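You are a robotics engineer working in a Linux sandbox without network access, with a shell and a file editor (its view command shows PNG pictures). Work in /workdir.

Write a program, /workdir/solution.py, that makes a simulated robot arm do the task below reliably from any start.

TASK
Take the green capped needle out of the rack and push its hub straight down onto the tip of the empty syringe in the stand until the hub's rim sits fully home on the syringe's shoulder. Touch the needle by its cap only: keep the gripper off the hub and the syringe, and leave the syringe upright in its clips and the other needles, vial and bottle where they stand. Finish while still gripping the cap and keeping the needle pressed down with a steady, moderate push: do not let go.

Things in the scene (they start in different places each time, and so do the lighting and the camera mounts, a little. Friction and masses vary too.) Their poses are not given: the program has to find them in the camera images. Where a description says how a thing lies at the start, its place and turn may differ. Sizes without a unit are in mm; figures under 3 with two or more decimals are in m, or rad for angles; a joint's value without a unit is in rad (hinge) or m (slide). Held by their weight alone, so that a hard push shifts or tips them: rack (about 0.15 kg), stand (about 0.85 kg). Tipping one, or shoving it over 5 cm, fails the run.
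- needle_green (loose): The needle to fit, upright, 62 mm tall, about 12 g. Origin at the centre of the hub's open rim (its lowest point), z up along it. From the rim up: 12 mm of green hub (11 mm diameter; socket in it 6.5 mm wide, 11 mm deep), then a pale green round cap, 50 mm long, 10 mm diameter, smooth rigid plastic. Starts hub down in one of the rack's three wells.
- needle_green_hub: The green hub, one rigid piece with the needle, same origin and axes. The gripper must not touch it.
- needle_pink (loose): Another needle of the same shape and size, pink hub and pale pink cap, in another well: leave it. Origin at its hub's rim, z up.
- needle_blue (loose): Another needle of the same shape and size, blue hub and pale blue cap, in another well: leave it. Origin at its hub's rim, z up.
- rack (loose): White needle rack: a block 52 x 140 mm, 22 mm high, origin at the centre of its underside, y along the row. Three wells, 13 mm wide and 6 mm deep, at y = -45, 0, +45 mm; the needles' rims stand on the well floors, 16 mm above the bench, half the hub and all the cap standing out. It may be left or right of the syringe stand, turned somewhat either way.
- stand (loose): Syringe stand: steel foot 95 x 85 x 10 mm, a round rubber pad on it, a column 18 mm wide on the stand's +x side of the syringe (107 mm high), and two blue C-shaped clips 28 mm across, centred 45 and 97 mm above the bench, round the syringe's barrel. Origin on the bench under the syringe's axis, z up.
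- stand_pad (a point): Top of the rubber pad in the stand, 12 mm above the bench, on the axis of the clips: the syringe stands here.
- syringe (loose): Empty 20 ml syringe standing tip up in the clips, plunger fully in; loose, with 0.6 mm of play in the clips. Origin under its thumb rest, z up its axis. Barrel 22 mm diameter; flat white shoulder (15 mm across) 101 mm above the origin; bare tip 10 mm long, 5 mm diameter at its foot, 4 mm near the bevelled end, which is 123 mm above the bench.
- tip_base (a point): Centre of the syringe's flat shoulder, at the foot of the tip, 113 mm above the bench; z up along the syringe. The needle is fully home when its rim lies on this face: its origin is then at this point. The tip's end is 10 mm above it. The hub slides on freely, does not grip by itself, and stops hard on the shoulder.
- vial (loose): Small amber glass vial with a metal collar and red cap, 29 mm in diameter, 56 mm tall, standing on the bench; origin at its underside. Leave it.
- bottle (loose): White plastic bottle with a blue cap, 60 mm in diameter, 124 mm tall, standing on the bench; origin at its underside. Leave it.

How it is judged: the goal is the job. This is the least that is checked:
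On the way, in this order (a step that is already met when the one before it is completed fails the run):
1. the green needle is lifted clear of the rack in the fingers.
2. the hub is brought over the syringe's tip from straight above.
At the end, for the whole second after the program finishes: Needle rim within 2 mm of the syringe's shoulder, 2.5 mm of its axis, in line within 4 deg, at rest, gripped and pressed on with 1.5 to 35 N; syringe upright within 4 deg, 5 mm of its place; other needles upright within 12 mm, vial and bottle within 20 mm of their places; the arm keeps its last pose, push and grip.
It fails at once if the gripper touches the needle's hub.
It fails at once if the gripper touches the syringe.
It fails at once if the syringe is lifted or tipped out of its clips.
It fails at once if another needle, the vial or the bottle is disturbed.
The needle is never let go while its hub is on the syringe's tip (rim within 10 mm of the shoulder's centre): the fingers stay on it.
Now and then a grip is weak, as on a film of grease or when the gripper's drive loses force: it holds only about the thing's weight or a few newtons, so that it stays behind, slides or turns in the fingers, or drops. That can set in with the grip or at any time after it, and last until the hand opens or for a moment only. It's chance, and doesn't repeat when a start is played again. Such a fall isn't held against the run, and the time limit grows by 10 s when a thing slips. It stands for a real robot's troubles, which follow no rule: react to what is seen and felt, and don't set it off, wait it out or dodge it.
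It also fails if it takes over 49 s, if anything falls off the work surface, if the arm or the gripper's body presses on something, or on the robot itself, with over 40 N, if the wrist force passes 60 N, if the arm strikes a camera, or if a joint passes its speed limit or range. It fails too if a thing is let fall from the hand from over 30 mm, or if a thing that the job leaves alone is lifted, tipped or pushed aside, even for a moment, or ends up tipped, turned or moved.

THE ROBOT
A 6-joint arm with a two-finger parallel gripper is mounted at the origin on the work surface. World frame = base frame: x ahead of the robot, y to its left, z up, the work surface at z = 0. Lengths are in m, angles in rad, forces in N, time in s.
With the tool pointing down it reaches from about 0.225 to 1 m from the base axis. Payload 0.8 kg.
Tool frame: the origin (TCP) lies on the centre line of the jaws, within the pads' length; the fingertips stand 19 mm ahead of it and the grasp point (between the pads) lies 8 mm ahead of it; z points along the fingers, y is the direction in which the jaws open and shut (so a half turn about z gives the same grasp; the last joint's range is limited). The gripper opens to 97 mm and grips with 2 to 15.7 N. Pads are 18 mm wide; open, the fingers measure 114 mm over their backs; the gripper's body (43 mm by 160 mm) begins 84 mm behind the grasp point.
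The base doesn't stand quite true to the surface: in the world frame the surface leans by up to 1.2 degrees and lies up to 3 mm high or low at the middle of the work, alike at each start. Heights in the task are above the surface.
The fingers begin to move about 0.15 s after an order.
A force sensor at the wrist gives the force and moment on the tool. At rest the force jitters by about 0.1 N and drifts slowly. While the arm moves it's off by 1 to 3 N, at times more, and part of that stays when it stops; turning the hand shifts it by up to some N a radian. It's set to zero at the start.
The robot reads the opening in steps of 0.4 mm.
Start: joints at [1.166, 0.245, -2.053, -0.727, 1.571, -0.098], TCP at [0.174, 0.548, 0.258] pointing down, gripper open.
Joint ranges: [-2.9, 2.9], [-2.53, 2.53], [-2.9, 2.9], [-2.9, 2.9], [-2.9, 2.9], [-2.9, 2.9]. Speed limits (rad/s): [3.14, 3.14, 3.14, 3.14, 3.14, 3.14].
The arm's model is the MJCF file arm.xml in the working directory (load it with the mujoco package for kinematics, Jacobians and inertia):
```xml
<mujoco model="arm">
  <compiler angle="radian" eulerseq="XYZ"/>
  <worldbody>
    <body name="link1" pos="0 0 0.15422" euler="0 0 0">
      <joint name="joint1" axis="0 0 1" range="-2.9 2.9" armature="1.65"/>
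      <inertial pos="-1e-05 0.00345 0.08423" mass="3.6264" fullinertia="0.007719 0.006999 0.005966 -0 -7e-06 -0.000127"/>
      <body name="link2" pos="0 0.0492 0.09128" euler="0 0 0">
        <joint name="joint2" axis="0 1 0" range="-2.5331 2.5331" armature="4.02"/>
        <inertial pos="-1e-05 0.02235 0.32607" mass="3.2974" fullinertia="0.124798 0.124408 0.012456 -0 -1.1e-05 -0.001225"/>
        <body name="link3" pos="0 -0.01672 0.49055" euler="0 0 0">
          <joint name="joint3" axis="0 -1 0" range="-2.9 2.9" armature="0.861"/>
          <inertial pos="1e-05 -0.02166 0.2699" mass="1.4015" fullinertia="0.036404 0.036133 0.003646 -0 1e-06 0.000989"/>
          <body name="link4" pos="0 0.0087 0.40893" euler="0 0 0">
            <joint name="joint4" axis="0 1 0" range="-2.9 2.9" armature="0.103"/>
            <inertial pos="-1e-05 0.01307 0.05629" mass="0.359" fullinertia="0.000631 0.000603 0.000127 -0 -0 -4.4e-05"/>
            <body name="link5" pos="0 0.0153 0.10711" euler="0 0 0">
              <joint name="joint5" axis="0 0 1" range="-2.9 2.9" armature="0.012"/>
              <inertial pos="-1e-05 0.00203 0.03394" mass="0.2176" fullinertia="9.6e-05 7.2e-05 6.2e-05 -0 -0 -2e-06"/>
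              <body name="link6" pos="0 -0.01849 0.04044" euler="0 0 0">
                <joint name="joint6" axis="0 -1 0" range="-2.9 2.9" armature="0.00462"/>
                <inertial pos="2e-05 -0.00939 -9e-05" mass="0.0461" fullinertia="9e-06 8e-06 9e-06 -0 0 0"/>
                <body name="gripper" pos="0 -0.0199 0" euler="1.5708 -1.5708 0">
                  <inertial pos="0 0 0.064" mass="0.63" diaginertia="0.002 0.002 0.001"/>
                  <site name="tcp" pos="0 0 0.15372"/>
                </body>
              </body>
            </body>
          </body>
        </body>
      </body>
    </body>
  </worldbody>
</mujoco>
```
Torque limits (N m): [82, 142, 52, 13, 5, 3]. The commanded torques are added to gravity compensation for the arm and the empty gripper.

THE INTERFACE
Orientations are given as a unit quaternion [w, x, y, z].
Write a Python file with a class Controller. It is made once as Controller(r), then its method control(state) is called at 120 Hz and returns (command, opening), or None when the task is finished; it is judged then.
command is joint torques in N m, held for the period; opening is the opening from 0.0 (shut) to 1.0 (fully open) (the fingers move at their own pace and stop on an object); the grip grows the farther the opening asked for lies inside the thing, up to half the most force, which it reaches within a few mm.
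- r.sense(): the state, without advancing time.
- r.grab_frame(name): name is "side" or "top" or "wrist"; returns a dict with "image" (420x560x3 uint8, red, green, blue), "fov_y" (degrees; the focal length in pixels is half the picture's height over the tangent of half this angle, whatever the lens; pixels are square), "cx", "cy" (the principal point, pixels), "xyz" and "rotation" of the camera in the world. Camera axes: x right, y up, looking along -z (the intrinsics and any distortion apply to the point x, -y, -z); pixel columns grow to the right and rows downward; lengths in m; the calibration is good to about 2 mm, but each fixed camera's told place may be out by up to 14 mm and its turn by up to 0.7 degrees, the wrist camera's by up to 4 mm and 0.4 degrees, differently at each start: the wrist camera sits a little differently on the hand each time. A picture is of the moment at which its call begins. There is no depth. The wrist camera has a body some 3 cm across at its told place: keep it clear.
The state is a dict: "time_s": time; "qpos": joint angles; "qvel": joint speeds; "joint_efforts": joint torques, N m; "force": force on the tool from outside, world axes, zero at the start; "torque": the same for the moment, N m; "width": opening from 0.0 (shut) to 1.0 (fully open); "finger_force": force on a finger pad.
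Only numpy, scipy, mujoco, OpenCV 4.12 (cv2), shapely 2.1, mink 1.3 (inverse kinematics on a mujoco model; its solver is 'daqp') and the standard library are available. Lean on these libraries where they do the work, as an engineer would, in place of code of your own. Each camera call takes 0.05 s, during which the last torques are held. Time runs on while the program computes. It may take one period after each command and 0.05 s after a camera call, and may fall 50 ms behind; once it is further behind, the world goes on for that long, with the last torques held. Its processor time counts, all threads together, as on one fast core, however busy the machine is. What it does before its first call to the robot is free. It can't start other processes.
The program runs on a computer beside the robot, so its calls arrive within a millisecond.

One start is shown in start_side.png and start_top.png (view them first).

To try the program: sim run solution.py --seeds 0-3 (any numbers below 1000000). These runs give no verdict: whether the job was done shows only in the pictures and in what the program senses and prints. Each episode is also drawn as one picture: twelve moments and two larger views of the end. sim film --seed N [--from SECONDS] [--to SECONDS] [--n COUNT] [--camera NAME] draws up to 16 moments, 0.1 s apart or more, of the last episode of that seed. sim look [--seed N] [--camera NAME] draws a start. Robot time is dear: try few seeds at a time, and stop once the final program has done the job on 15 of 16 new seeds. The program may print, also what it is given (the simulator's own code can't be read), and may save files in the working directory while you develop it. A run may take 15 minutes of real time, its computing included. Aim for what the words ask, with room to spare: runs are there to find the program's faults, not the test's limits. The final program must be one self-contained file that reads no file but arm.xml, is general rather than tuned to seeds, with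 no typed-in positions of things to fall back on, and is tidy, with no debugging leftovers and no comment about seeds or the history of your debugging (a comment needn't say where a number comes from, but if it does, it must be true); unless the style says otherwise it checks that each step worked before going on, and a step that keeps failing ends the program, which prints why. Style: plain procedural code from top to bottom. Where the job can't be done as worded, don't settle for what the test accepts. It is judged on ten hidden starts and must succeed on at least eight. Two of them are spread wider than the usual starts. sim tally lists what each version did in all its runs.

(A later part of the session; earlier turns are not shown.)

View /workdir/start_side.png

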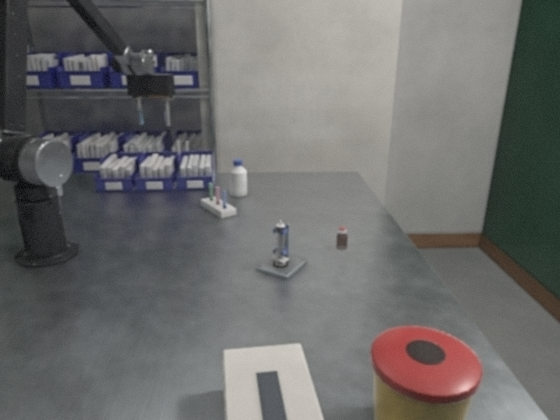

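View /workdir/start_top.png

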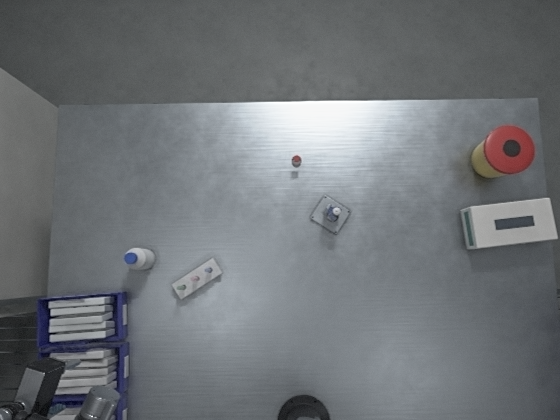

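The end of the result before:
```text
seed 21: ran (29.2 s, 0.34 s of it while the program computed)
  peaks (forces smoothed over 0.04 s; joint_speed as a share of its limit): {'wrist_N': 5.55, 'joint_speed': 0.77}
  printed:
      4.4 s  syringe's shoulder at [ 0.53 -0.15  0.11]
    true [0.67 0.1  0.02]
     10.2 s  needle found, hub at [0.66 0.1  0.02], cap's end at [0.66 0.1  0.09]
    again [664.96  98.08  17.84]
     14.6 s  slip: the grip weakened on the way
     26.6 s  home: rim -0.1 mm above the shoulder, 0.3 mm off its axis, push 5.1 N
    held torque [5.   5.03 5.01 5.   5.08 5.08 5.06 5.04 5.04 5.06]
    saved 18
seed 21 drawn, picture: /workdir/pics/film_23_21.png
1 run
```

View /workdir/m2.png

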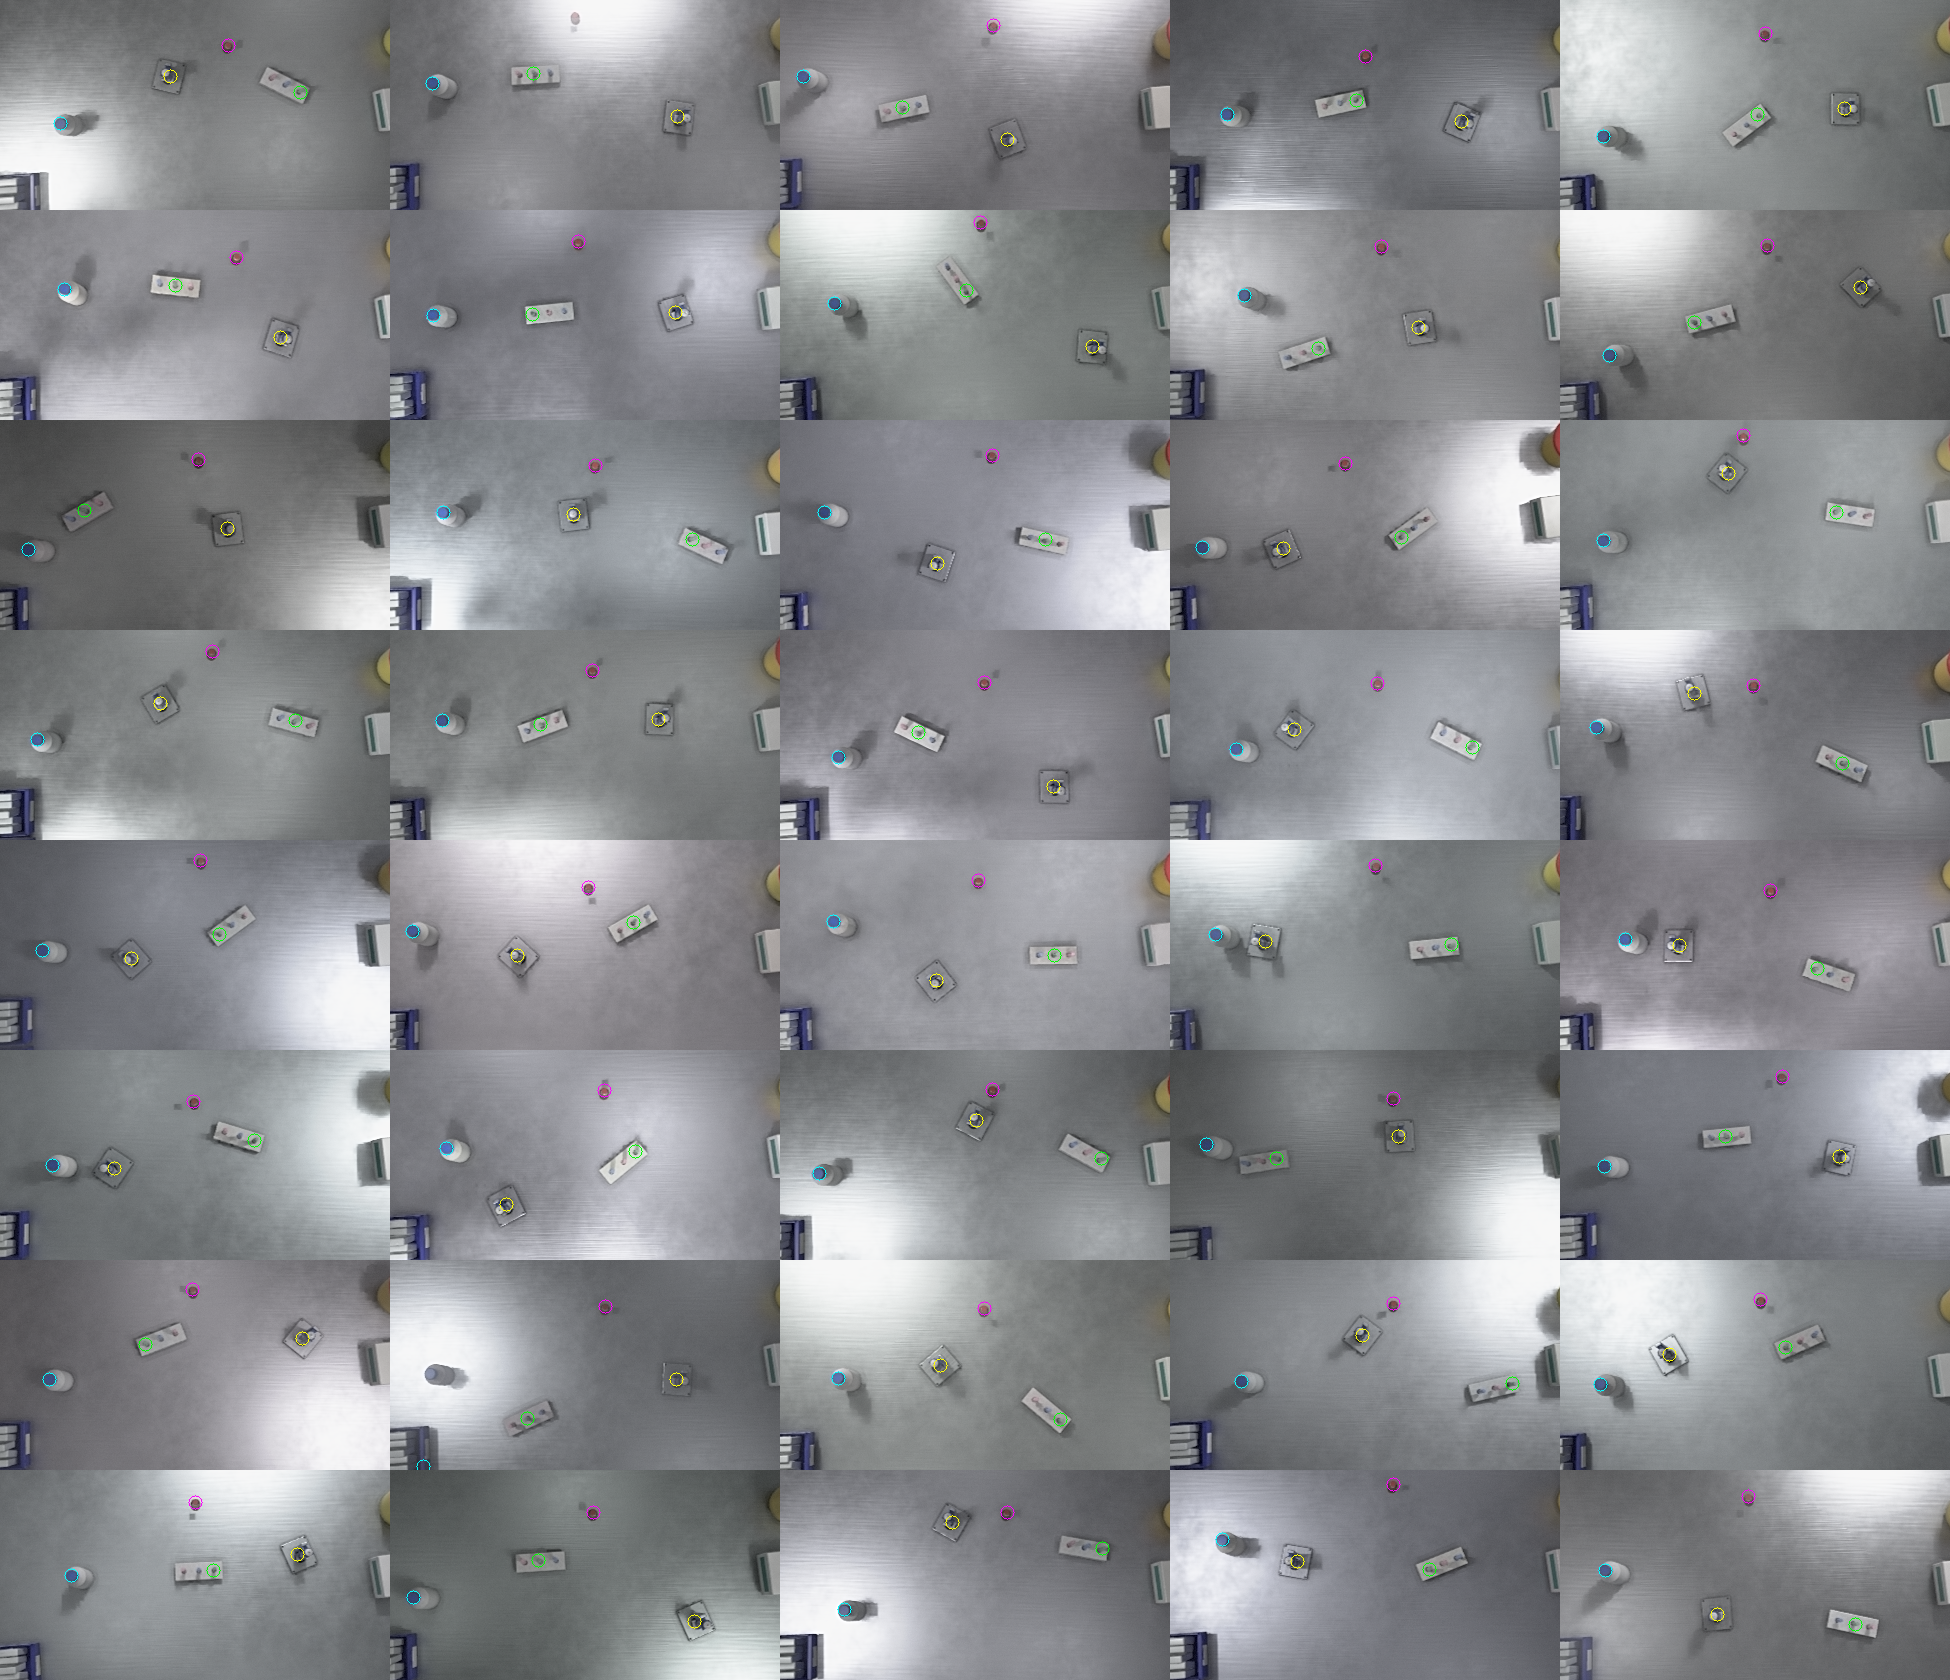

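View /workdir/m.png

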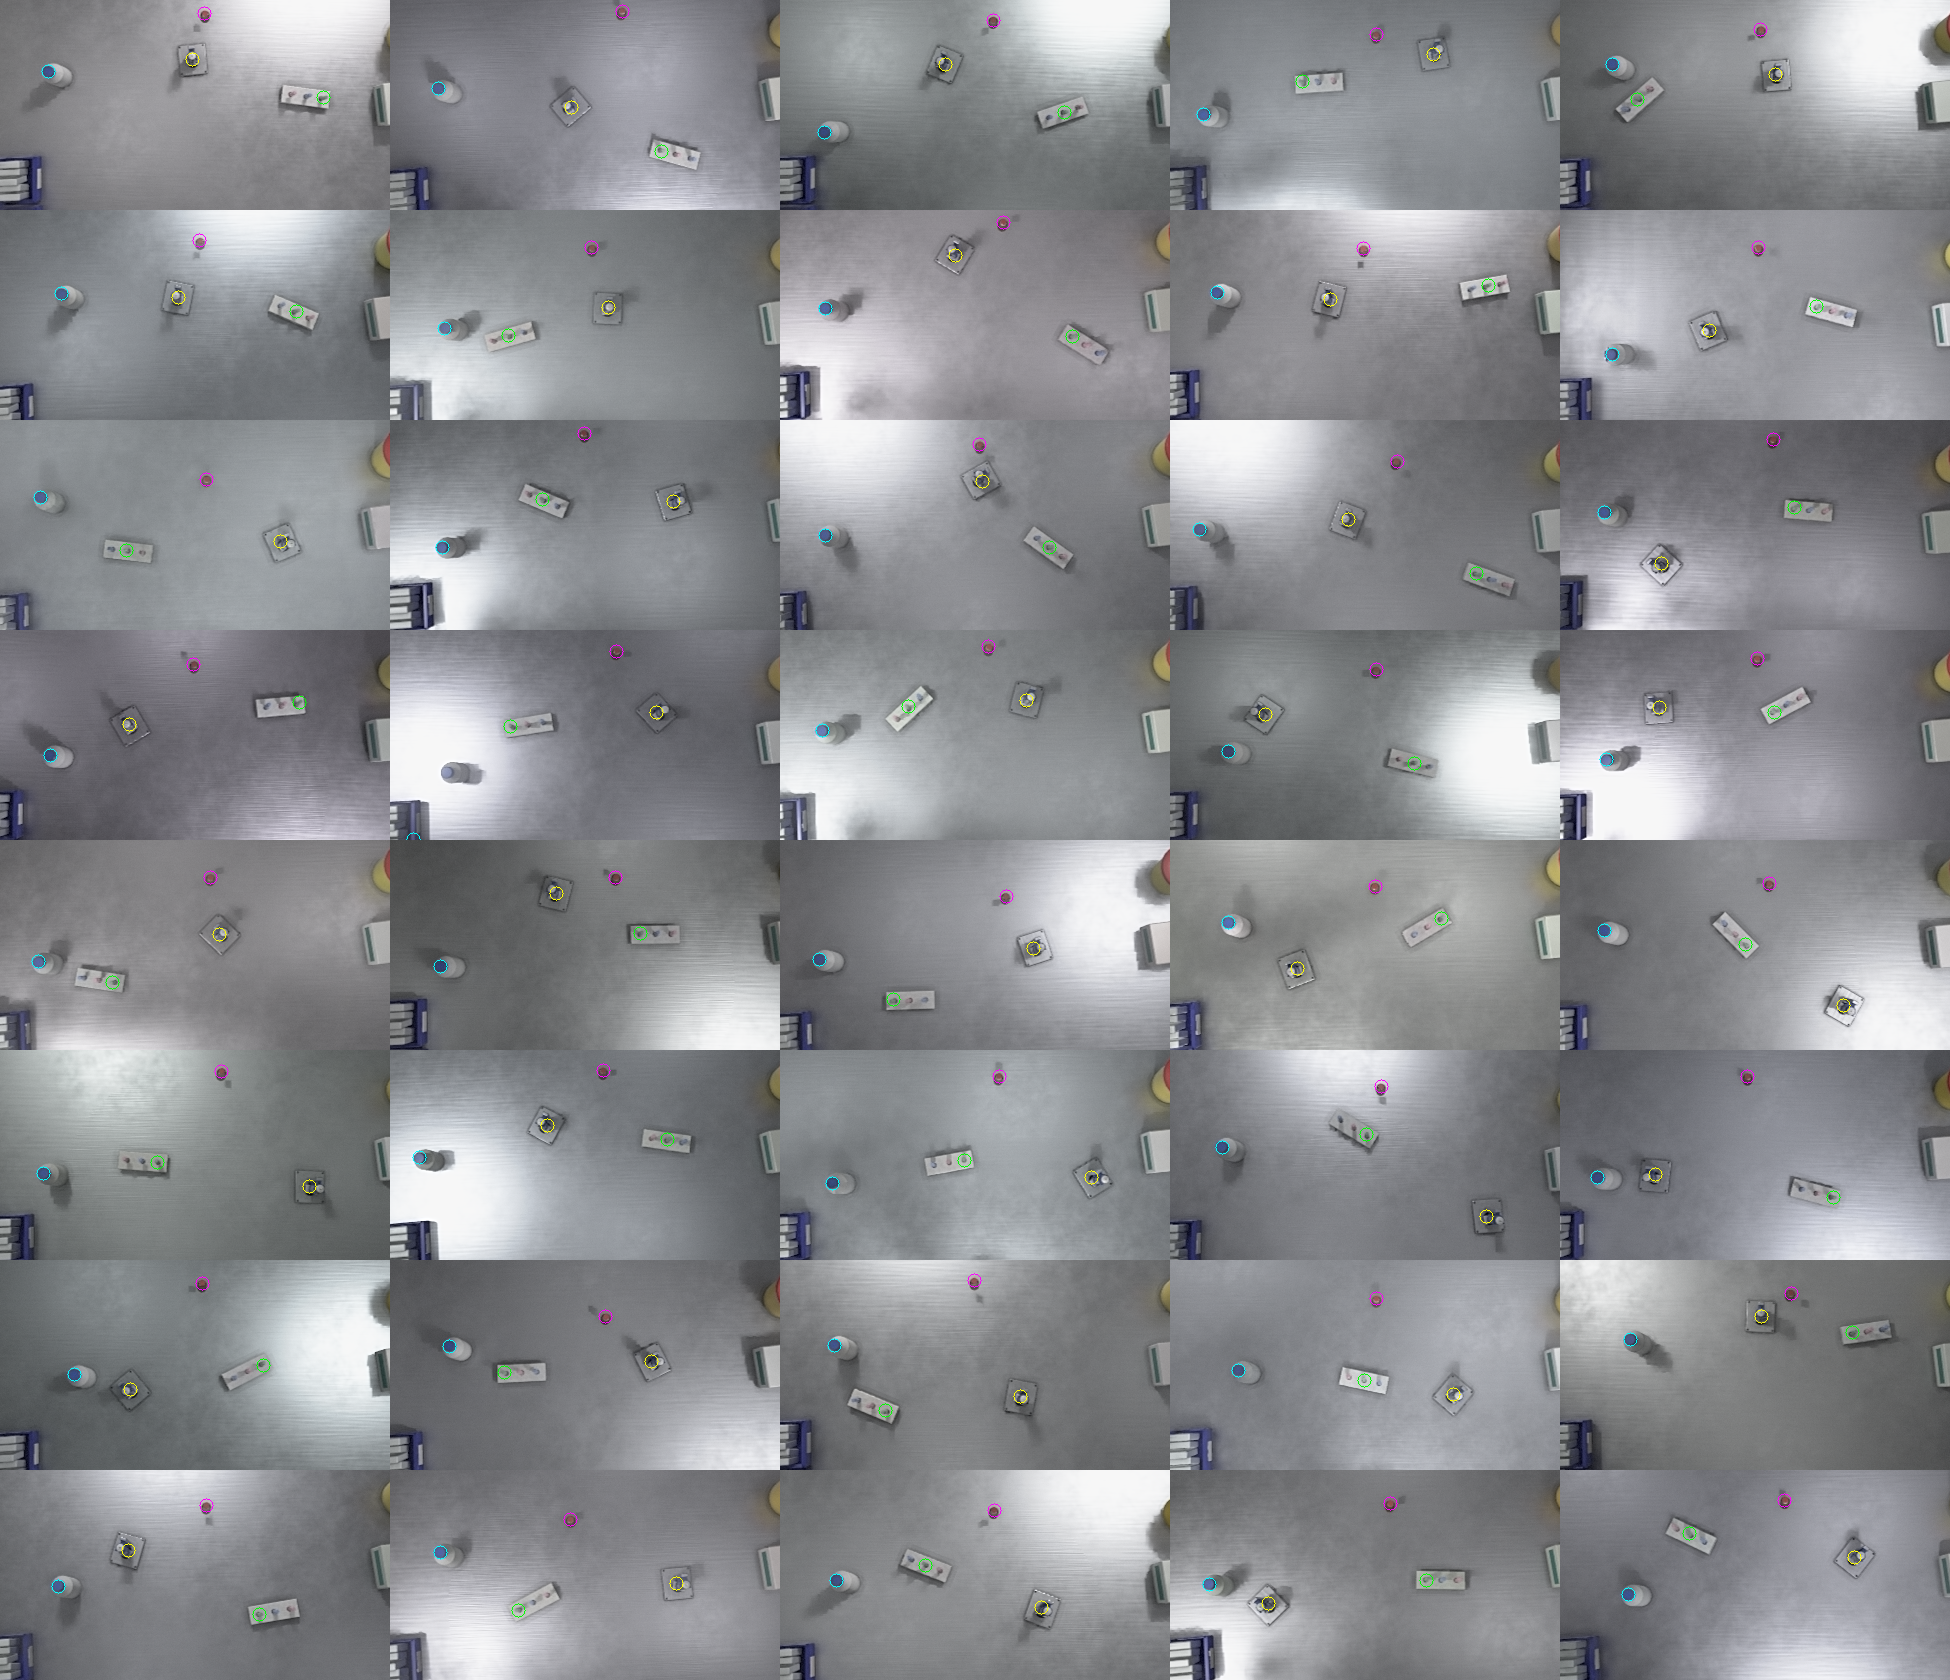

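```bash
cd /workdir; wc -l solution.py; awk 'length>120{print FILENAME": "FNR}' solution.py; sed -n '/^def sight/,$p' solution.py
```

```text
1034 solution.py
def sight(view, disc, reach):
    """Add one view of a disc to the fit. Returns False, changing nothing, if it is unseen or disagrees."""
    centre = disc.spot(view, disc.centre, reach)
    if centre is None:
        return False
    pixels = trace_rim(view, centre, scene.up, disc.radius, disc.edge, arc=disc.arc)
    if len(pixels) < 12:
        return False
    discs = scene.discs + [disc]
    mount, circles = scene.mount, [(each.centre, each.radius) for each in discs]
    if not disc.rims:
        disc.centre = centre
    disc.rims.append((view, pixels))
    adjust(discs)
    worst = max(np.median(np.abs(rim_errors(*rim, disc.centre, scene.up, disc.radius))) for rim in disc.rims)
    if worst > 0.0003:
        disc.rims.pop()
        scene.mount = mount
        for each, circle in zip(discs, circles):
            each.centre, each.radius = circle
    return worst <= 0.0003


def measure(disc, stations, needed):
    """Look at a disc from stations = (height above it, yaw). Returns whether `needed` views came to agree."""
    for height, yaw in stations:
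        yield from move(disc.centre + height * UP, yaw, 0.0)
        view = yield from look()
        if not sight(view, disc, 0.012 if disc.rims else 0.055):
            report(f"no usable view of the {disc.name}")
        if len(disc.rims) == needed:
            scene.discs.append(disc)
            return True
    return False


# ---------------------------------------------------------------- the needle in the hand


def needle_in(tool, grip):
    """Rim centre and axis of a needle held at grip = (x, y, slide out of the pads, turn between them)."""
    x, y, slide, turn = np.moveaxis(grip, -1, 0)
    axis = np.stack([-np.sin(turn), 0 * turn, -np.cos(turn)], axis=-1)
    pivot = np.stack([x, y, 0 * x + FINGERTIP - OVERLAP / 2], axis=-1)
    rim = pivot - axis * (NEEDLE_LENGTH - OVERLAP / 2 + slide)[..., None]
    return tool[0] + rim @ tool[1].T, axis @ tool[1].T


def search_grip(view):
    """The rough grip that best puts green just inside both ends of the needle and none just outside."""
    slides, turns = np.meshgrid(np.arange(-0.016, 0.028, 0.001), np.arange(-0.5, 0.5, 0.015))
    grips = np.stack([0 * slides, 0 * slides, slides, turns], axis=-1).reshape(-1, 4)
    rims, axes = needle_in(view.tool, grips)
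    sideways = view.tool[1][:, 1]
    front = np.cross(axes, sideways)
    score = 0
    for end, outward in ((rims, front), (rims + NEEDLE_LENGTH * axes, -front)):
        probes = [
            end + (NEEDLE_RADIUS + step) * (np.cos(angle) * outward + np.sin(angle) * sideways)
            for step in (-0.002, -0.001, 0.001, 0.002)
            for angle in (-0.5, -0.17, 0.17, 0.5)
        ]
        colours = colours_at(view, np.array(probes))
        inside, outside = green_mask(colours).reshape(2, 8, -1).mean(1)
        step = np.abs(np.diff(np.log(colours[4:12, :, 1] + 20).reshape(2, 4, -1).mean(1), axis=0)[0])
        score = score + (inside - outside) * (0.3 + np.minimum(step, 0.4))
    return grips[score.argmax()]


def refine_grip(view, grip):
    """Fit a grip to the outlines of the needle's two ends. Returns (share of them that agrees, grip)."""

    def errors(grip):
        rim, axis = needle_in(view.tool, grip)
        at_hub = rim_errors(view, hub, rim, axis, NEEDLE_RADIUS)
        return at_hub / 0.0002, rim_errors(view, top, rim + NEEDLE_LENGTH * axis, axis, NEEDLE_RADIUS) / 0.0002

    def residuals(grip):
        at_hub, at_top = errors(grip)
        at_hub = np.where(at_hub > 0, softened(at_hub), np.arcsinh(at_hub))  # a lug stands out from the rim
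        return np.r_[at_hub, softened(at_top), grip / [0.0002, 0.0001, 0.02, 0.3]]

    for _ in range(2):
        rim, axis = needle_in(view.tool, grip)
        hub = trace_rim(view, rim, axis, NEEDLE_RADIUS, green_edge, facing=np.pi, arc=1.3)
        top = trace_rim(view, rim + NEEDLE_LENGTH * axis, axis, NEEDLE_RADIUS, green_edge, arc=0.7)
        if len(hub) < 5 or len(top) < 3:
            return 0.0, grip
        grip = least_squares(residuals, grip, x_scale=[0.001, 0.001, 0.001, 0.02], ftol=1e-3, max_nfev=15).x
    at_hub, at_top = errors(grip)
    return min(np.sum(np.abs(at_hub) < 2) / 18, np.sum(np.abs(at_top) < 2) / 9), grip


def measure_grip(view, expected):
    """How the needle sits in the pads, or None if it is not seen there."""
    support, grip = refine_grip(view, expected)
    if support < 0.55:
        support, grip = max((support, grip), refine_grip(view, search_grip(view)), key=lambda fit: fit[0])
    return grip if support > 0.25 else None


def see_needle(settle=0.12):
    """Update arm.grip from a fresh picture. Returns whether the needle was seen in the hand."""
    view = yield from look(settle=settle)
    grip = measure_grip(view, arm.grip)
    if grip is not None:
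        arm.grip = grip
    return grip is not None


def check_grip(seen):
    """Raise Slip unless the needle is held firmly and about as it was gripped."""
    if weak_grip():
        raise Slip(f"the fingers press with only {arm.state['finger_force']:.1f} N")
    if not seen:
        raise Slip("the needle is not seen in the hand")
    if not -0.003 < arm.grip[2] < 0.004 or abs(arm.grip[3]) > 0.04:
        raise Slip(f"the needle slid {arm.grip[2] * 1e3:.1f} mm and turned {np.degrees(arm.grip[3]):.1f} deg")


def held_rim():
    return needle_in(tool_pose(arm.state["qpos"]), arm.grip)[0]


def move_rim(target, speed, stop=None):
    """Bring the held needle's rim to target with the needle square to the bench."""
    pitch = -arm.grip[3]
    offset = needle_in((np.zeros(3), tool_rotation(arm.pose[3], pitch)), arm.grip)[0]
    return (yield from move(target - offset, pitch=pitch, speed=speed, stop=stop))


# ---------------------------------------------------------------- the main steps


def shoulder():
    return scene.barrel.centre + (SHOULDER_HEIGHT - BARREL_HEIGHT) * scene.up


def height_above_bench(points):
    return (points - shoulder()) @ scene.up + SHOULDER_HEIGHT


def travel_point(point):
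    """Over `point`, at the height at which a carried needle's rim clears everything on the bench."""
    return point + (0.139 - height_above_bench(point)) * scene.up


def survey():
    """Find the rack roughly and the syringe exactly."""
    view = yield from look("top", settle=DT)
    rack, row, well = find_rack(view)
    stand = find_stand(view)
    bottle, vial = find_lid(view, 2, 0.124, 0.015), find_lid(view, 0, 0.056, 0.01)
    guess = stand + BARREL_HEIGHT * UP
    scene.barrel = new_disc("syringe", guess, BARREL_RADIUS, spot_barrel, white_edge, np.pi)
    stations = ((0.13, 1.3), (0.06, 0.0), (0.06, -1.3), (0.09, -0.6), (0.08, 0.6), (0.06, 1.3))
    if not (yield from measure(scene.barrel, [(height, bearing(stand) + turn) for height, turn in stations], 3)):
        raise Failure("could not measure the syringe")
    top_camera_error = (scene.barrel.centre - stand) * [1, 1, 0]
    wells = [rack + k * WELL_SPACING * heading(row) for k in (-1, 0, 1)]
    posts = [(stand, 0.02, 0.123), (bottle, 0.04, 0.124), (vial, 0.022, 0.056)]
    posts += [(other, 0.008, 0.078) for other in wells if np.linalg.norm(other - well) > 0.01]
    scene.posts = [(foot + top_camera_error, radius, height) for foot, radius, height in posts]
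    scene.well = well + top_camera_error + WELL_FLOOR * UP
    scene.yaw = row - np.pi / 2  # jaws along the row, so that the camera sees past the other needles
    report(f"syringe's shoulder at {np.round(shoulder(), 4)}")


def locate_needle(guess, views):
    """The rim's centre of the needle that stands near `guess`, or None if it is not seen in so many views."""
    arm.opening = NARROW_OPENING
    cap = new_disc("needle's cap", guess + NEEDLE_LENGTH * UP, NEEDLE_RADIUS, spot_cap, green_edge, 1.7)
    side = 1 if bearing(guess) > scene.yaw else -1  # turn towards the middle of the last joint's range
    stations = ((0.11, 1.5 * side), (0.04, 0.0), (0.06, 0.8 * side), (0.08, -0.4 * side))
    yield from rise(cap.centre[2] + 0.09)
    found = yield from measure(cap, [(height, scene.yaw + turn) for height, turn in stations[:views]], 2)
    return cap.centre - NEEDLE_LENGTH * scene.up if found and abs(cap.centre[2] - cap.prior[2]) < 0.016 else None


def level_to_bench(rim_in_well):
    """Take the bench's slope between rack and stand from the heights of needle and syringe."""
    span = (scene.barrel.centre - BARREL_HEIGHT * UP) - (rim_in_well - WELL_FLOOR * UP)
    along = unit(span)
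    if abs(along[2]) > 0.04:
        raise Failure("the heights of needle and syringe do not agree")
    scene.up = unit(UP - along * along[2])
    scene.well = rim_in_well + NEEDLE_LENGTH * (UP - scene.up)


def pick_up(rim):
    """Grip the standing needle by its cap and lift it a little. If it does not come along, let go again."""
    arm.grip = np.zeros(4)
    grasp = rim + (NEEDLE_LENGTH - OVERLAP + FINGERTIP) * scene.up
    if abs(arm.pose[3] - scene.yaw) > 0.01:
        yield from move(grasp + 0.05 * scene.up, scene.yaw)
    yield from move(grasp, speed=0.15)
    yield from set_jaws(0.0)
    if not weak_grip():
        yield from move(grasp + 0.012 * scene.up, speed=0.1)
        if (yield from see_needle()) and arm.grip[2] < 0.004 and not weak_grip():
            return True
    report(f"bad grip: {arm.state['finger_force']:.1f} N on the pads, slid {arm.grip[2] * 1e3:.1f} mm")
    free = lift_force(12)
    yield from move(grasp, speed=0.02, stop=lambda: lift_force() > free + 3)
    yield from set_jaws(NARROW_OPENING)
    return False


def carry_to_syringe():
    """Up, across, and down to just above the tip."""
    above_tip = shoulder() + (TIP_LENGTH + 0.006) * scene.up
    for target, speed in ((travel_point(held_rim()), 0.25), (travel_point(shoulder()), 0.4), (above_tip, 0.1)):
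        if (yield from move_rim(target, speed, stop=weak_grip)):
            raise Slip("the grip weakened on the way")


def lower_onto_shoulder():
    """Slide the hub over the tip to just short of the shoulder. Returns the force reading when free."""
    across = tool_rotation(arm.pose[3], 0.0)[:, :2]
    for nudge in ((0, 0), (0, 0), (1, 0), (-1, 0), (0, 1), (0, -1)):
        check_grip((yield from see_needle()))
        axis_foot = shoulder() + across @ nudge * 0.0012
        yield from move_rim(axis_foot + (TIP_LENGTH + 0.003) * scene.up, 0.02)
        free = yield from resting_force()
        target = axis_foot + 0.002 * scene.up
        stopped = yield from move_rim(target, 0.015, stop=lambda: weak_grip() or lift_force() > free + 2.5)
        if weak_grip():
            raise Slip("the grip weakened over the tip")
        if not stopped or (held_rim() - shoulder()) @ scene.up < 0.004:
            return free
        report("the hub caught on the tip")
        yield from move_rim(axis_foot + (TIP_LENGTH + 0.006) * scene.up, 0.02)
    raise Failure("the hub keeps catching on the tip")


def press_home(free):
    """Creep down until the push is reached and stays, and see that the rim lies on the shoulder."""
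    floor = arm.pose[:3] - ((held_rim() - shoulder()) @ scene.up + 0.003) * scene.up
    for speed in (0.004, 0.002, 0.002, 0.002):
        reached = yield from move(floor, speed=speed, stop=lambda: weak_grip() or lift_force(3) > free + PUSH - 1)
        if weak_grip() or not reached:
            raise Slip("the cap slides in the fingers under the push")
        seen = yield from see_needle(settle=0.2)
        yield from wait(0.4)
        push = lift_force(12) - free
        if push > PUSH - 1.5 and abs(lift_force(48) - lift_force(12)) < 0.4 and not weak_grip():
            break
    else:
        raise Slip("the push does not hold")
    miss = held_rim() - shoulder()
    gap, aside = miss @ scene.up, np.linalg.norm(np.cross(miss, scene.up))
    if not seen or abs(gap) > 0.002 or aside > 0.002 or abs(arm.grip[3] + arm.pose[4]) > 0.045:
        raise Slip(f"the needle is not seen to be home ({gap * 1e3:.1f} mm high, {aside * 1e3:.1f} mm aside)")
    report(f"home: rim {gap * 1e3:.1f} mm above the shoulder, {aside * 1e3:.1f} mm off its axis, push {push:.1f} N")


# ---------------------------------------------------------------- after a slip


def hub_over_tip(height):
    """Whether the held needle's rim is over the shoulder and less than `height` above it."""
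    miss = held_rim() - shoulder()
    return not hand_empty() and miss @ scene.up < height and np.linalg.norm(miss[:2]) < 0.012


def lift_off_tip():
    """Raise the hub clear of the tip. If the needle stays behind, take the cap deeper again and return False."""
    for _ in range(6):
        if not hub_over_tip(TIP_LENGTH + 0.004):
            return True
        if arm.grip[2] > OVERLAP / 2:
            break
        yield from move(arm.pose[:3] + 0.008 * scene.up, speed=0.025)
        yield from see_needle(settle=0.05)
    free = lift_force(6)
    yield from move(arm.pose[:3] - max(arm.grip[2], 0) * scene.up, speed=0.015, stop=lambda: lift_force() > free + 2.5)
    return False


def press_again_or_lift_off():
    """Returns True if a hub that is already on the tip could be pressed home, False once it is clear of the tip."""
    for _ in range(3):
        seen = yield from see_needle()
        if seen and hub_over_tip(TIP_LENGTH - 0.003) and not weak_grip() and arm.grip[2] > -0.006:
            yield from move(arm.pose[:3] + 0.001 * scene.up, speed=0.01)
            try:
                yield from press_home((yield from resting_force()))
                return True
            except Slip as reason:
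                report(f"slip: {reason}")
                yield from see_needle()
        if (yield from lift_off_tip()):
            return False
    raise Failure("the grip is too weak to press the needle or lift it off the tip, where it must not be let go")


def spare_spot():
    """A flat place on the rack's top, beside the green needle's well."""
    return scene.well + 0.016 * heading(scene.yaw) + (RACK_HEIGHT - WELL_FLOOR) * scene.up


def carry_to_rack():
    """Gently take the loosely held needle to just above the spare spot, watching how it sits."""
    far = np.linalg.norm((held_rim() - spare_spot())[:2]) > 0.025
    route = [travel_point(held_rim()), travel_point(spare_spot())] if far else []
    for target in route + [spare_spot() + 0.02 * scene.up]:
        if hand_empty() or (yield from move_rim(target, 0.2, stop=hand_empty)):
            return
        yield from see_needle(settle=0.05)


def set_down(place):
    """Lower the tool to where the held needle touches down, expected at `place`, and let go."""
    yield from move(place + 0.007 * scene.up, speed=0.25)
    free = yield from resting_force()
    yield from move(place - 0.003 * scene.up, speed=0.015, stop=lambda: lift_force(3) > free + 1.5)
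    yield from set_jaws(NARROW_OPENING)


def green_ends(view):
    """Pixels of the two ends of the needle-sized green patch, the more strongly coloured first; or None."""
    image = blur(view.image, 1)
    mask = np.uint8(green_mask(image) > 0.6)
    count, labels, stats, centres = cv2.connectedComponentsWithStats(mask)
    pixels_per_m = view.focal / view.position[2]
    sizes = stats[:, cv2.CC_STAT_AREA] / pixels_per_m**2
    sizes[(sizes > 1.6e-3) | (np.arange(count) == 0)] = 0
    label = sizes.argmax()
    if sizes[label] < 1e-4:
        return None
    rows, columns = np.nonzero(labels == label)
    offsets = np.c_[columns, rows] - centres[label]
    direction = np.linalg.svd(offsets, full_matrices=False)[2][0]
    along = offsets @ direction
    low, high = np.percentile(along, [1, 99])
    colour = greenness(image[rows, columns]) / (image[rows, columns, 1] + 20)
    if colour[along < low + 0.2 * (high - low)].mean() < colour[along > high - 0.2 * (high - low)].mean():
        low, high = high, low
    return centres[label] + np.outer([low, high], direction)


def triangulate(views, pixels):
    def errors(point):
        return np.concatenate([project(view, point) - pixel for view, pixel in zip(views, pixels)])

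    return least_squares(errors, onto_plane(views[0], pixels[0][None], np.zeros(3), UP)[0], x_scale=0.01).x


def needle_from_ends(views, ends):
    """(hub end, cap end) from the green patch's ends in two views, or None if they make no needle."""
    if ends[0] is None or ends[1] is None:
        return None
    middle = triangulate(views, [pair.mean(0) for pair in ends])
    spans = [np.diff(onto_plane(view, pair, middle, UP), axis=0)[0] for view, pair in zip(views, ends)]
    if height_above_bench(middle) > 0.02 and np.linalg.norm(spans, axis=1).max() < 0.045:  # seen end on
        return middle - NEEDLE_LENGTH / 2 * scene.up, middle + NEEDLE_LENGTH / 2 * scene.up
    second = ends[1] if spans[0] @ spans[1] > 0 else ends[1][::-1]
    points = np.array([triangulate(views, pair) for pair in zip(ends[0], second)])
    heights = height_above_bench(points)
    if abs(np.linalg.norm(points[1] - points[0]) - NEEDLE_LENGTH) > 0.012 or heights.min() < -0.004:
        return None
    too_high = heights - 0.005 if heights.max() < 0.013 else (0.003, 0.003)  # the upper side makes the outline
    return points - np.outer(too_high, scene.up)


def find_loose_needle():
    """Search the bench for the needle wherever it came to rest. Returns its (hub end, cap end)."""
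    arm.opening = NARROW_OPENING
    fall_point = np.r_[arm.pose[:2], 0.28]
    yaw = bearing(fall_point)
    yield from rise(SAFE_HEIGHT)
    for offset in ((0, 0), (0, 0.2), (0.15, 0), (0, -0.2), (-0.1, 0)):
        yield from move(fall_point + np.r_[offset, 0], yaw, 0.0)
        view = yield from look()
        last = green_ends(view)
        for turn in (0.0, 0.8, -0.8):
            if last is None:
                break
            over = np.r_[onto_plane(view, last, 0.03 * UP, UP).mean(0)[:2], 0.215] - 0.02 * heading(yaw + turn)
            views, ends = [], []
            for side in (-0.045, 0.045):
                yield from move(over + side * heading(yaw + turn + np.pi / 2), yaw + turn)
                view = yield from look()
                last = green_ends(view)
                views.append(view)
                ends.append(last)
            needle = needle_from_ends(views, ends)
            if needle is not None:
                return needle
    raise Failure("the fallen needle is not to be found")


def clearance(q):
    """Least distance from hand and wrist, taken as spheres, to the bench and the things standing on it."""
    position, rotation = tool_pose(q)
    fingers = [(0, y, z, 0.012) for y in (-0.018, 0.018) for z in (0.01, -0.01, -0.03, -0.05, -0.07)]
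    body = [(0, y, -0.1, 0.033) for y in (-0.06, -0.02, 0.02, 0.06)]
    camera = [(0.068, 0.0185, -0.133, 0.025)]
    hand = np.array(fingers + body + camera)
    wrist = [data.body(name).xpos for name in ("link6", "link5", "link4")]
    centres = np.vstack([position + hand[:, :3] @ rotation.T, wrist])
    radii = np.r_[hand[:, 3], 0.04, 0.04, 0.06]
    heights = height_above_bench(centres)
    gaps = [(heights - radii)[len(fingers):].min()]
    for foot, radius, height in scene.posts:
        aside = np.linalg.norm((centres - foot)[:, :2], axis=1) - radius
        gaps.append((np.hypot(np.maximum(aside, 0), np.maximum(heights - height, 0)) - radii).min())
    return min(gaps)


def plan_transfer(rim, axis, upright):
    """Poses (grasp, release) that take the lying needle by its cap and stand it on the spare spot or,
    if not `upright`, only lay it on the open bench. None if there is no room for the hand."""
    open_bench = (shoulder() + scene.well) / 2
    open_bench = open_bench - 0.1 * heading(bearing(open_bench)) + (0.005 - height_above_bench(open_bench)) * UP
    slants = np.radians([30, 45, 15, 60] if upright else [-20, -40, 0, 20])
    best, most_room = None, 0.003
    for from_rim, slant, side in itertools.product((0.042, 0.03), slants, (1, -1)):
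        yaw = bearing(rim) + (bearing(-side * axis) - bearing(rim) + np.pi) % (2 * np.pi) - np.pi
        rotation = tool_rotation(yaw, side * slant)
        low_corner = rotation @ [-np.sign(side * slant) * PAD_HALF_WIDTH, 0, FINGERTIP]
        if from_rim < 0.04 and slant > 0:  # the pad's other corner would come near the hub
            continue
        grasp = np.r_[rim + from_rim * axis - 0.0045 * scene.up - low_corner, yaw, side * slant]
        held, along = (rim - grasp[:3]) @ rotation, axis @ rotation
        pitch = -np.arctan2(-along[0], -along[2])
        if upright:
            place, angles = spare_spot(), (scene.yaw, pitch)
        else:
            place, angles = open_bench - from_rim * heading(bearing(axis)), (yaw, pitch + side * np.pi / 2)
        release = np.r_[place - tool_rotation(*angles) @ held, angles]
        joints = plan_route([above(grasp), grasp, above(release), release])
        room = min(clearance(joints[1]), clearance(joints[3])) if joints else -np.inf
        if room > most_room:
            best, most_room = (grasp, release), room
        if room > 0.02:
            break
    return best


def above(pose):
    return np.r_[pose[:2], SAFE_HEIGHT, pose[3:]]


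def plan_route(poses):
    """The joint angles at each of the poses when they are visited in turn, or None if that cannot be done."""
    joints = [arm.q]
    for start, goal in zip([arm.pose] + poses, poses):
        line = plan_line(start, goal, joints[-1])
        if line is None:
            return None
        joints.append(line[-1])
    return joints[1:]


def transfer(grasp, release):
    """Pick the lying needle up and put it down again as planned. Returns whether it was carried all the way."""
    arm.opening = 0.024
    yield from move(above(grasp)[:3], *grasp[3:])
    free = lift_force(6)
    blocked = yield from move(grasp[:3] + 0.008 * UP, speed=0.2, stop=lambda: lift_force() > free + 6)
    if not blocked:
        free = yield from resting_force()
        touched = yield from move(grasp[:3] - 0.005 * UP, speed=0.02, stop=lambda: lift_force(3) > free + 3)
        blocked = arm.pose[2] > grasp[2] + 0.004
        yield from move(arm.pose[:3] + 0.0005 * UP if touched else grasp[:3] - 0.002 * UP, speed=0.02)
    if blocked:
        return False
    yield from set_jaws(0.0)
    if not weak_grip() and jaw_gap() < 0.012:
        yield from move(above(grasp)[:3], speed=0.3)
        yield from move(above(release)[:3], *release[3:], speed=0.4, stop=hand_empty)
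        if not hand_empty():
            yield from set_down(release[:3])
            return True
    yield from set_jaws(0.024)
    return False


def recover_needle(guess):
    """The rim's centre of the needle standing ready to be gripped; `guess` is where it should be, if known."""
    for _ in range(ATTEMPTS):
        rim = None if guess is None else (yield from locate_needle(guess, views=3))
        if rim is not None:
            return rim
        hub, top = yield from find_loose_needle()
        report(f"needle found, hub at {np.round(hub, 3)}, cap's end at {np.round(top, 3)}")
        axis, guess = unit(top - hub), None
        rim = (hub + top) / 2 - NEEDLE_LENGTH / 2 * axis
        if axis @ scene.up > 0.8:
            guess = top - NEEDLE_LENGTH * scene.up
            continue
        stand_up = plan_transfer(rim, axis, upright=True)
        plan = stand_up or plan_transfer(rim, axis, upright=False)
        if plan is None:
            raise Failure("the fallen needle lies where the hand cannot take it without touching other things")
        if (yield from transfer(*plan)) and stand_up:
            guess = spare_spot()
    raise Failure("could not stand the needle up again")


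# ---------------------------------------------------------------- the job


def job():
    yield from survey()
    rim = yield from locate_needle(scene.well, views=4)
    if rim is None:
        raise Failure("could not measure the green needle in the rack")
    level_to_bench(rim)
    rim = scene.well
    for attempt in range(ATTEMPTS):
        if attempt:
            rim = yield from recover_needle(rim)
        if not (yield from pick_up(rim)):
            continue
        try:
            check_grip(seen=True)
            yield from carry_to_syringe()
            free = yield from lower_onto_shoulder()
            yield from press_home(free)
            return
        except Slip as reason:
            report(f"slip: {reason}")
        if (yield from press_again_or_lift_off()):
            return
        yield from carry_to_rack()
        if hand_empty():
            report("the needle fell")
            rim = None
        else:
            rim = spare_spot()
            yield from set_down(arm.pose[:3] + rim - held_rim())
    raise Failure("the grip keeps failing")


class Controller:
    def __init__(self, r):
        arm.robot = r
        self.steps = None

    def control(self, state):
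        try:
            if self.steps is not None:
                return self.steps.send(state)
            position, rotation = tool_pose(state["qpos"])
            arm.state, arm.q = state, np.array(state["qpos"])
            arm.pose = np.r_[position, bearing(rotation[:, 0]), 0.0]
            arm.trim, arm.lifts, arm.opening = np.zeros(6), [state["force"][2]], FULL_OPENING
            scene.mount, scene.up, scene.discs = np.zeros(6), UP, []
            self.steps = job()
            return next(self.steps)
        except StopIteration:
            return None
        except Failure as reason:
            report(f"giving up: {reason}")
            return None
```

```bash
cd /workdir; python - <<'E'
s=open('solution.py').read()
def rep(a,b):
    global s
    assert a in s,a
    s=s.replace(a,b)
rep("def check_grip(seen):","def check_grip():")
rep('''    if not seen:
        raise Slip("the needle is not seen in the hand")
    if not -0.003''','''    if not -0.003''')
rep("            check_grip(seen=True)\n","")
rep('''    """Up, across, and down to just above the tip."""
    above_tip = shoulder() + (TIP_LENGTH + 0.006) * scene.up
    for target, speed in ((travel_point(held_rim()), 0.25), (travel_point(shoulder()), 0.4), (above_tip, 0.1)):
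        if (yield from move_rim(target, speed, stop=weak_grip)):
            raise Slip("the grip weakened on the way")
''','''    """Up, across, and down to just above the tip, looking at the needle after each leg."""
    above_tip = shoulder() + (TIP_LENGTH + 0.006) * scene.up
    for target, speed in ((travel_point(held_rim()), 0.25), (travel_point(shoulder()), 0.4), (above_tip, 0.1)):
        check_grip()
        if (yield from move_rim(target, speed, stop=weak_grip)):
            raise Slip("the grip weakened on the way")
        seen = yield from see_needle(settle=0.08)
    if not seen and not (yield from see_needle()):
        raise Slip("the needle is not seen in the hand")
''')
rep("        check_grip((yield from see_needle()))\n","        check_grip()\n")
rep('''        yield from move_rim(axis_foot + (TIP_LENGTH + 0.006) * scene.up, 0.02)
''','''        yield from move_rim(axis_foot + (TIP_LENGTH + 0.006) * scene.up, 0.02)
        yield from see_needle()
''')
rep("        seen = yield from see_needle(settle=0.2)\n","        yield from see_needle(settle=0.2)\n")
rep("if not seen or abs(gap) > 0.002","if abs(gap) > 0.002")
rep("the needle is not seen to be home","the needle is not home")
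rep("and see that the rim lies","and check that the rim lies")
rep('''    far = np.linalg.norm((held_rim() - spare_spot())[:2]) > 0.025
    route = [travel_point(held_rim()), travel_point(spare_spot())] if far else []
    for target in route + [spare_spot() + 0.02 * scene.up]:
''','''    rim, goal = held_rim(), spare_spot() + 0.02 * scene.up
    if np.linalg.norm((rim - goal)[:2]) > 0.025:
        route = [travel_point(rim), travel_point(goal), goal]
    else:
        route = [np.r_[rim[:2], goal[2]], goal]
    for target in route:
''')
a=s.index("    free = lift_force(6)\n    blocked"); b=s.index("    yield from set_jaws(0.0)\n    if not weak_grip() and jaw_gap")
s=s[:a]+'''    by_stand = np.linalg.norm((grasp[:3] - shoulder())[:2]) < 0.07  # its column may be in the way: feel for it
    yield from move(np.r_[grasp[:2], shoulder()[2] + 0.02 if by_stand else grasp[2] + 0.02], speed=0.3)
    free = yield from resting_force()
    touched = yield from move(grasp[:3] - 0.005 * UP, speed=0.028, stop=lambda: lift_force(3) > free + 3)
    if arm.pose[2] > grasp[2] + 0.004:
        report("the hand met something on its way down")
        return False
    yield from move(arm.pose[:3] + 0.0007 * UP if touched else grasp[:3] - 0.002 * UP, speed=0.02)
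'''+s[b:]
open('solution.py','w').write(s)
E
(cat solution.py tail.py inj.py; echo "MODE='drop';WHERE=.25") > devd.py;  sim run devd.py --seeds 17; sim run solution.py --seeds 1000-1007
```

```text
seed 17: ran (54.15 s, 0.37 s of it while the program computed)
  peaks (forces smoothed over 0.04 s; joint_speed as a share of its limit): {'wrist_N': 5.82, 'joint_speed': 0.77}
  printed:
      4.6 s  syringe's shoulder at [ 0.56 -0.22  0.11]
      9.0 s  bad grip: 0.5 N on the pads, slid 10.9 mm
     16.9 s  slip: the grip weakened on the way
     17.1 s  the needle fell
     19.4 s  needle found, hub at [ 0.58 -0.11  0.01], cap's end at [ 0.57 -0.17  0.01]
     33.4 s  needle found, hub at [0.49 0.01 0.01], cap's end at [ 0.49 -0.05  0.01]
     52.9 s  home: rim -0.0 mm above the shoulder, 0.3 mm off its axis, push 5.5 N
    saved 19
seed 17 drawn, picture: /workdir/pics/film_24_17.png
1 run
seed 1000: ran (15.33 s, 0.43 s of it while the program computed)
  peaks (forces smoothed over 0.04 s; joint_speed as a share of its limit): {'wrist_N': 5.99, 'joint_speed': 0.77}
  printed:
      4.2 s  syringe's shoulder at [0.4429 0.1913 0.1182]
     14.0 s  home: rim -0.2 mm above the shoulder, 0.3 mm off its axis, push 5.8 N
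seed 1001: ran (16.26 s, 0.73 s of it while the program computed)
  peaks (forces smoothed over 0.04 s; joint_speed as a share of its limit): {'wrist_N': 6.22, 'joint_speed': 0.77}
  printed:
      5.0 s  syringe's shoulder at [ 0.4096 -0.1531  0.112 ]
     15.0 s  home: rim -0.3 mm above the shoulder, 0.3 mm off its axis, push 5.3 N
seed 1002: ran (14.96 s, 0.54 s of it while the program computed)
  peaks (forces smoothed over 0.04 s; joint_speed as a share of its limit): {'wrist_N': 5.81, 'joint_speed': 0.77}
  printed:
      4.5 s  syringe's shoulder at [0.5289 0.1313 0.1168]
     13.7 s  home: rim 0.4 mm above the shoulder, 0.2 mm off its axis, push 5.3 N
seed 1003: ran (15.87 s, 0.32 s of it while the program computed)
  peaks (forces smoothed over 0.04 s; joint_speed as a share of its limit): {'wrist_N': 5.82, 'joint_speed': 0.77}
  printed:
      4.7 s  syringe's shoulder at [ 0.6176 -0.1291  0.1132]
     14.6 s  home: rim -1.6 mm above the shoulder, 0.2 mm off its axis, push 5.8 N
seed 1004: ran (15.24 s, 0.08 s of it while the program computed)
  peaks (forces smoothed over 0.04 s; joint_speed as a share of its limit): {'wrist_N': 5.64, 'joint_speed': 0.77}
  printed:
      4.3 s  syringe's shoulder at [ 0.4529 -0.1394  0.1138]
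     13.9 s  home: rim -0.3 mm above the shoulder, 0.3 mm off its axis, push 5.3 N
seed 1005: ran (25.65 s, 0.17 s of it while the program computed)
  peaks (forces smoothed over 0.04 s; joint_speed as a share of its limit): {'wrist_N': 5.95, 'joint_speed': 0.77}
  printed:
      4.4 s  syringe's shoulder at [ 0.6172 -0.0506  0.1136]
     10.5 s  slip: the grip weakened on the way
     24.4 s  home: rim 0.0 mm above the shoulder, 0.2 mm off its axis, push 5.9 N
seed 1006: ran (15.09 s, 0.18 s of it while the program computed)
  peaks (forces smoothed over 0.04 s; joint_speed as a share of its limit): {'wrist_N': 5.6, 'joint_speed': 0.77}
  printed:
      4.1 s  syringe's shoulder at [0.5321 0.1117 0.1133]
     13.8 s  home: rim -0.4 mm above the shoulder, 0.2 mm off its axis, push 5.4 N
seed 1007: ran (15.31 s, 0.23 s of it while the program computed)
  peaks (forces smoothed over 0.04 s; joint_speed as a share of its limit): {'wrist_N': 5.27, 'joint_speed': 0.77}
  printed:
      4.1 s  syringe's shoulder at [0.5809 0.2588 0.1167]
     14.0 s  home: rim -0.5 mm above the shoulder, 0.2 mm off its axis, push 5.4 N
seed 1000 drawn, picture: /workdir/pics/film_32_1000.png
seed 1001 drawn, picture: /workdir/pics/film_32_1001.png
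seed 1002 drawn, picture: /workdir/pics/film_32_1002.png
seed 1003 drawn, picture: /workdir/pics/film_32_1003.png
seed 1004 drawn, picture: /workdir/pics/film_32_1004.png
seed 1005 drawn, picture: /workdir/pics/film_32_1005.png
seed 1006 drawn, picture: /workdir/pics/film_32_1006.png
seed 1007 drawn, picture: /workdir/pics/film_32_1007.png
8 run
```

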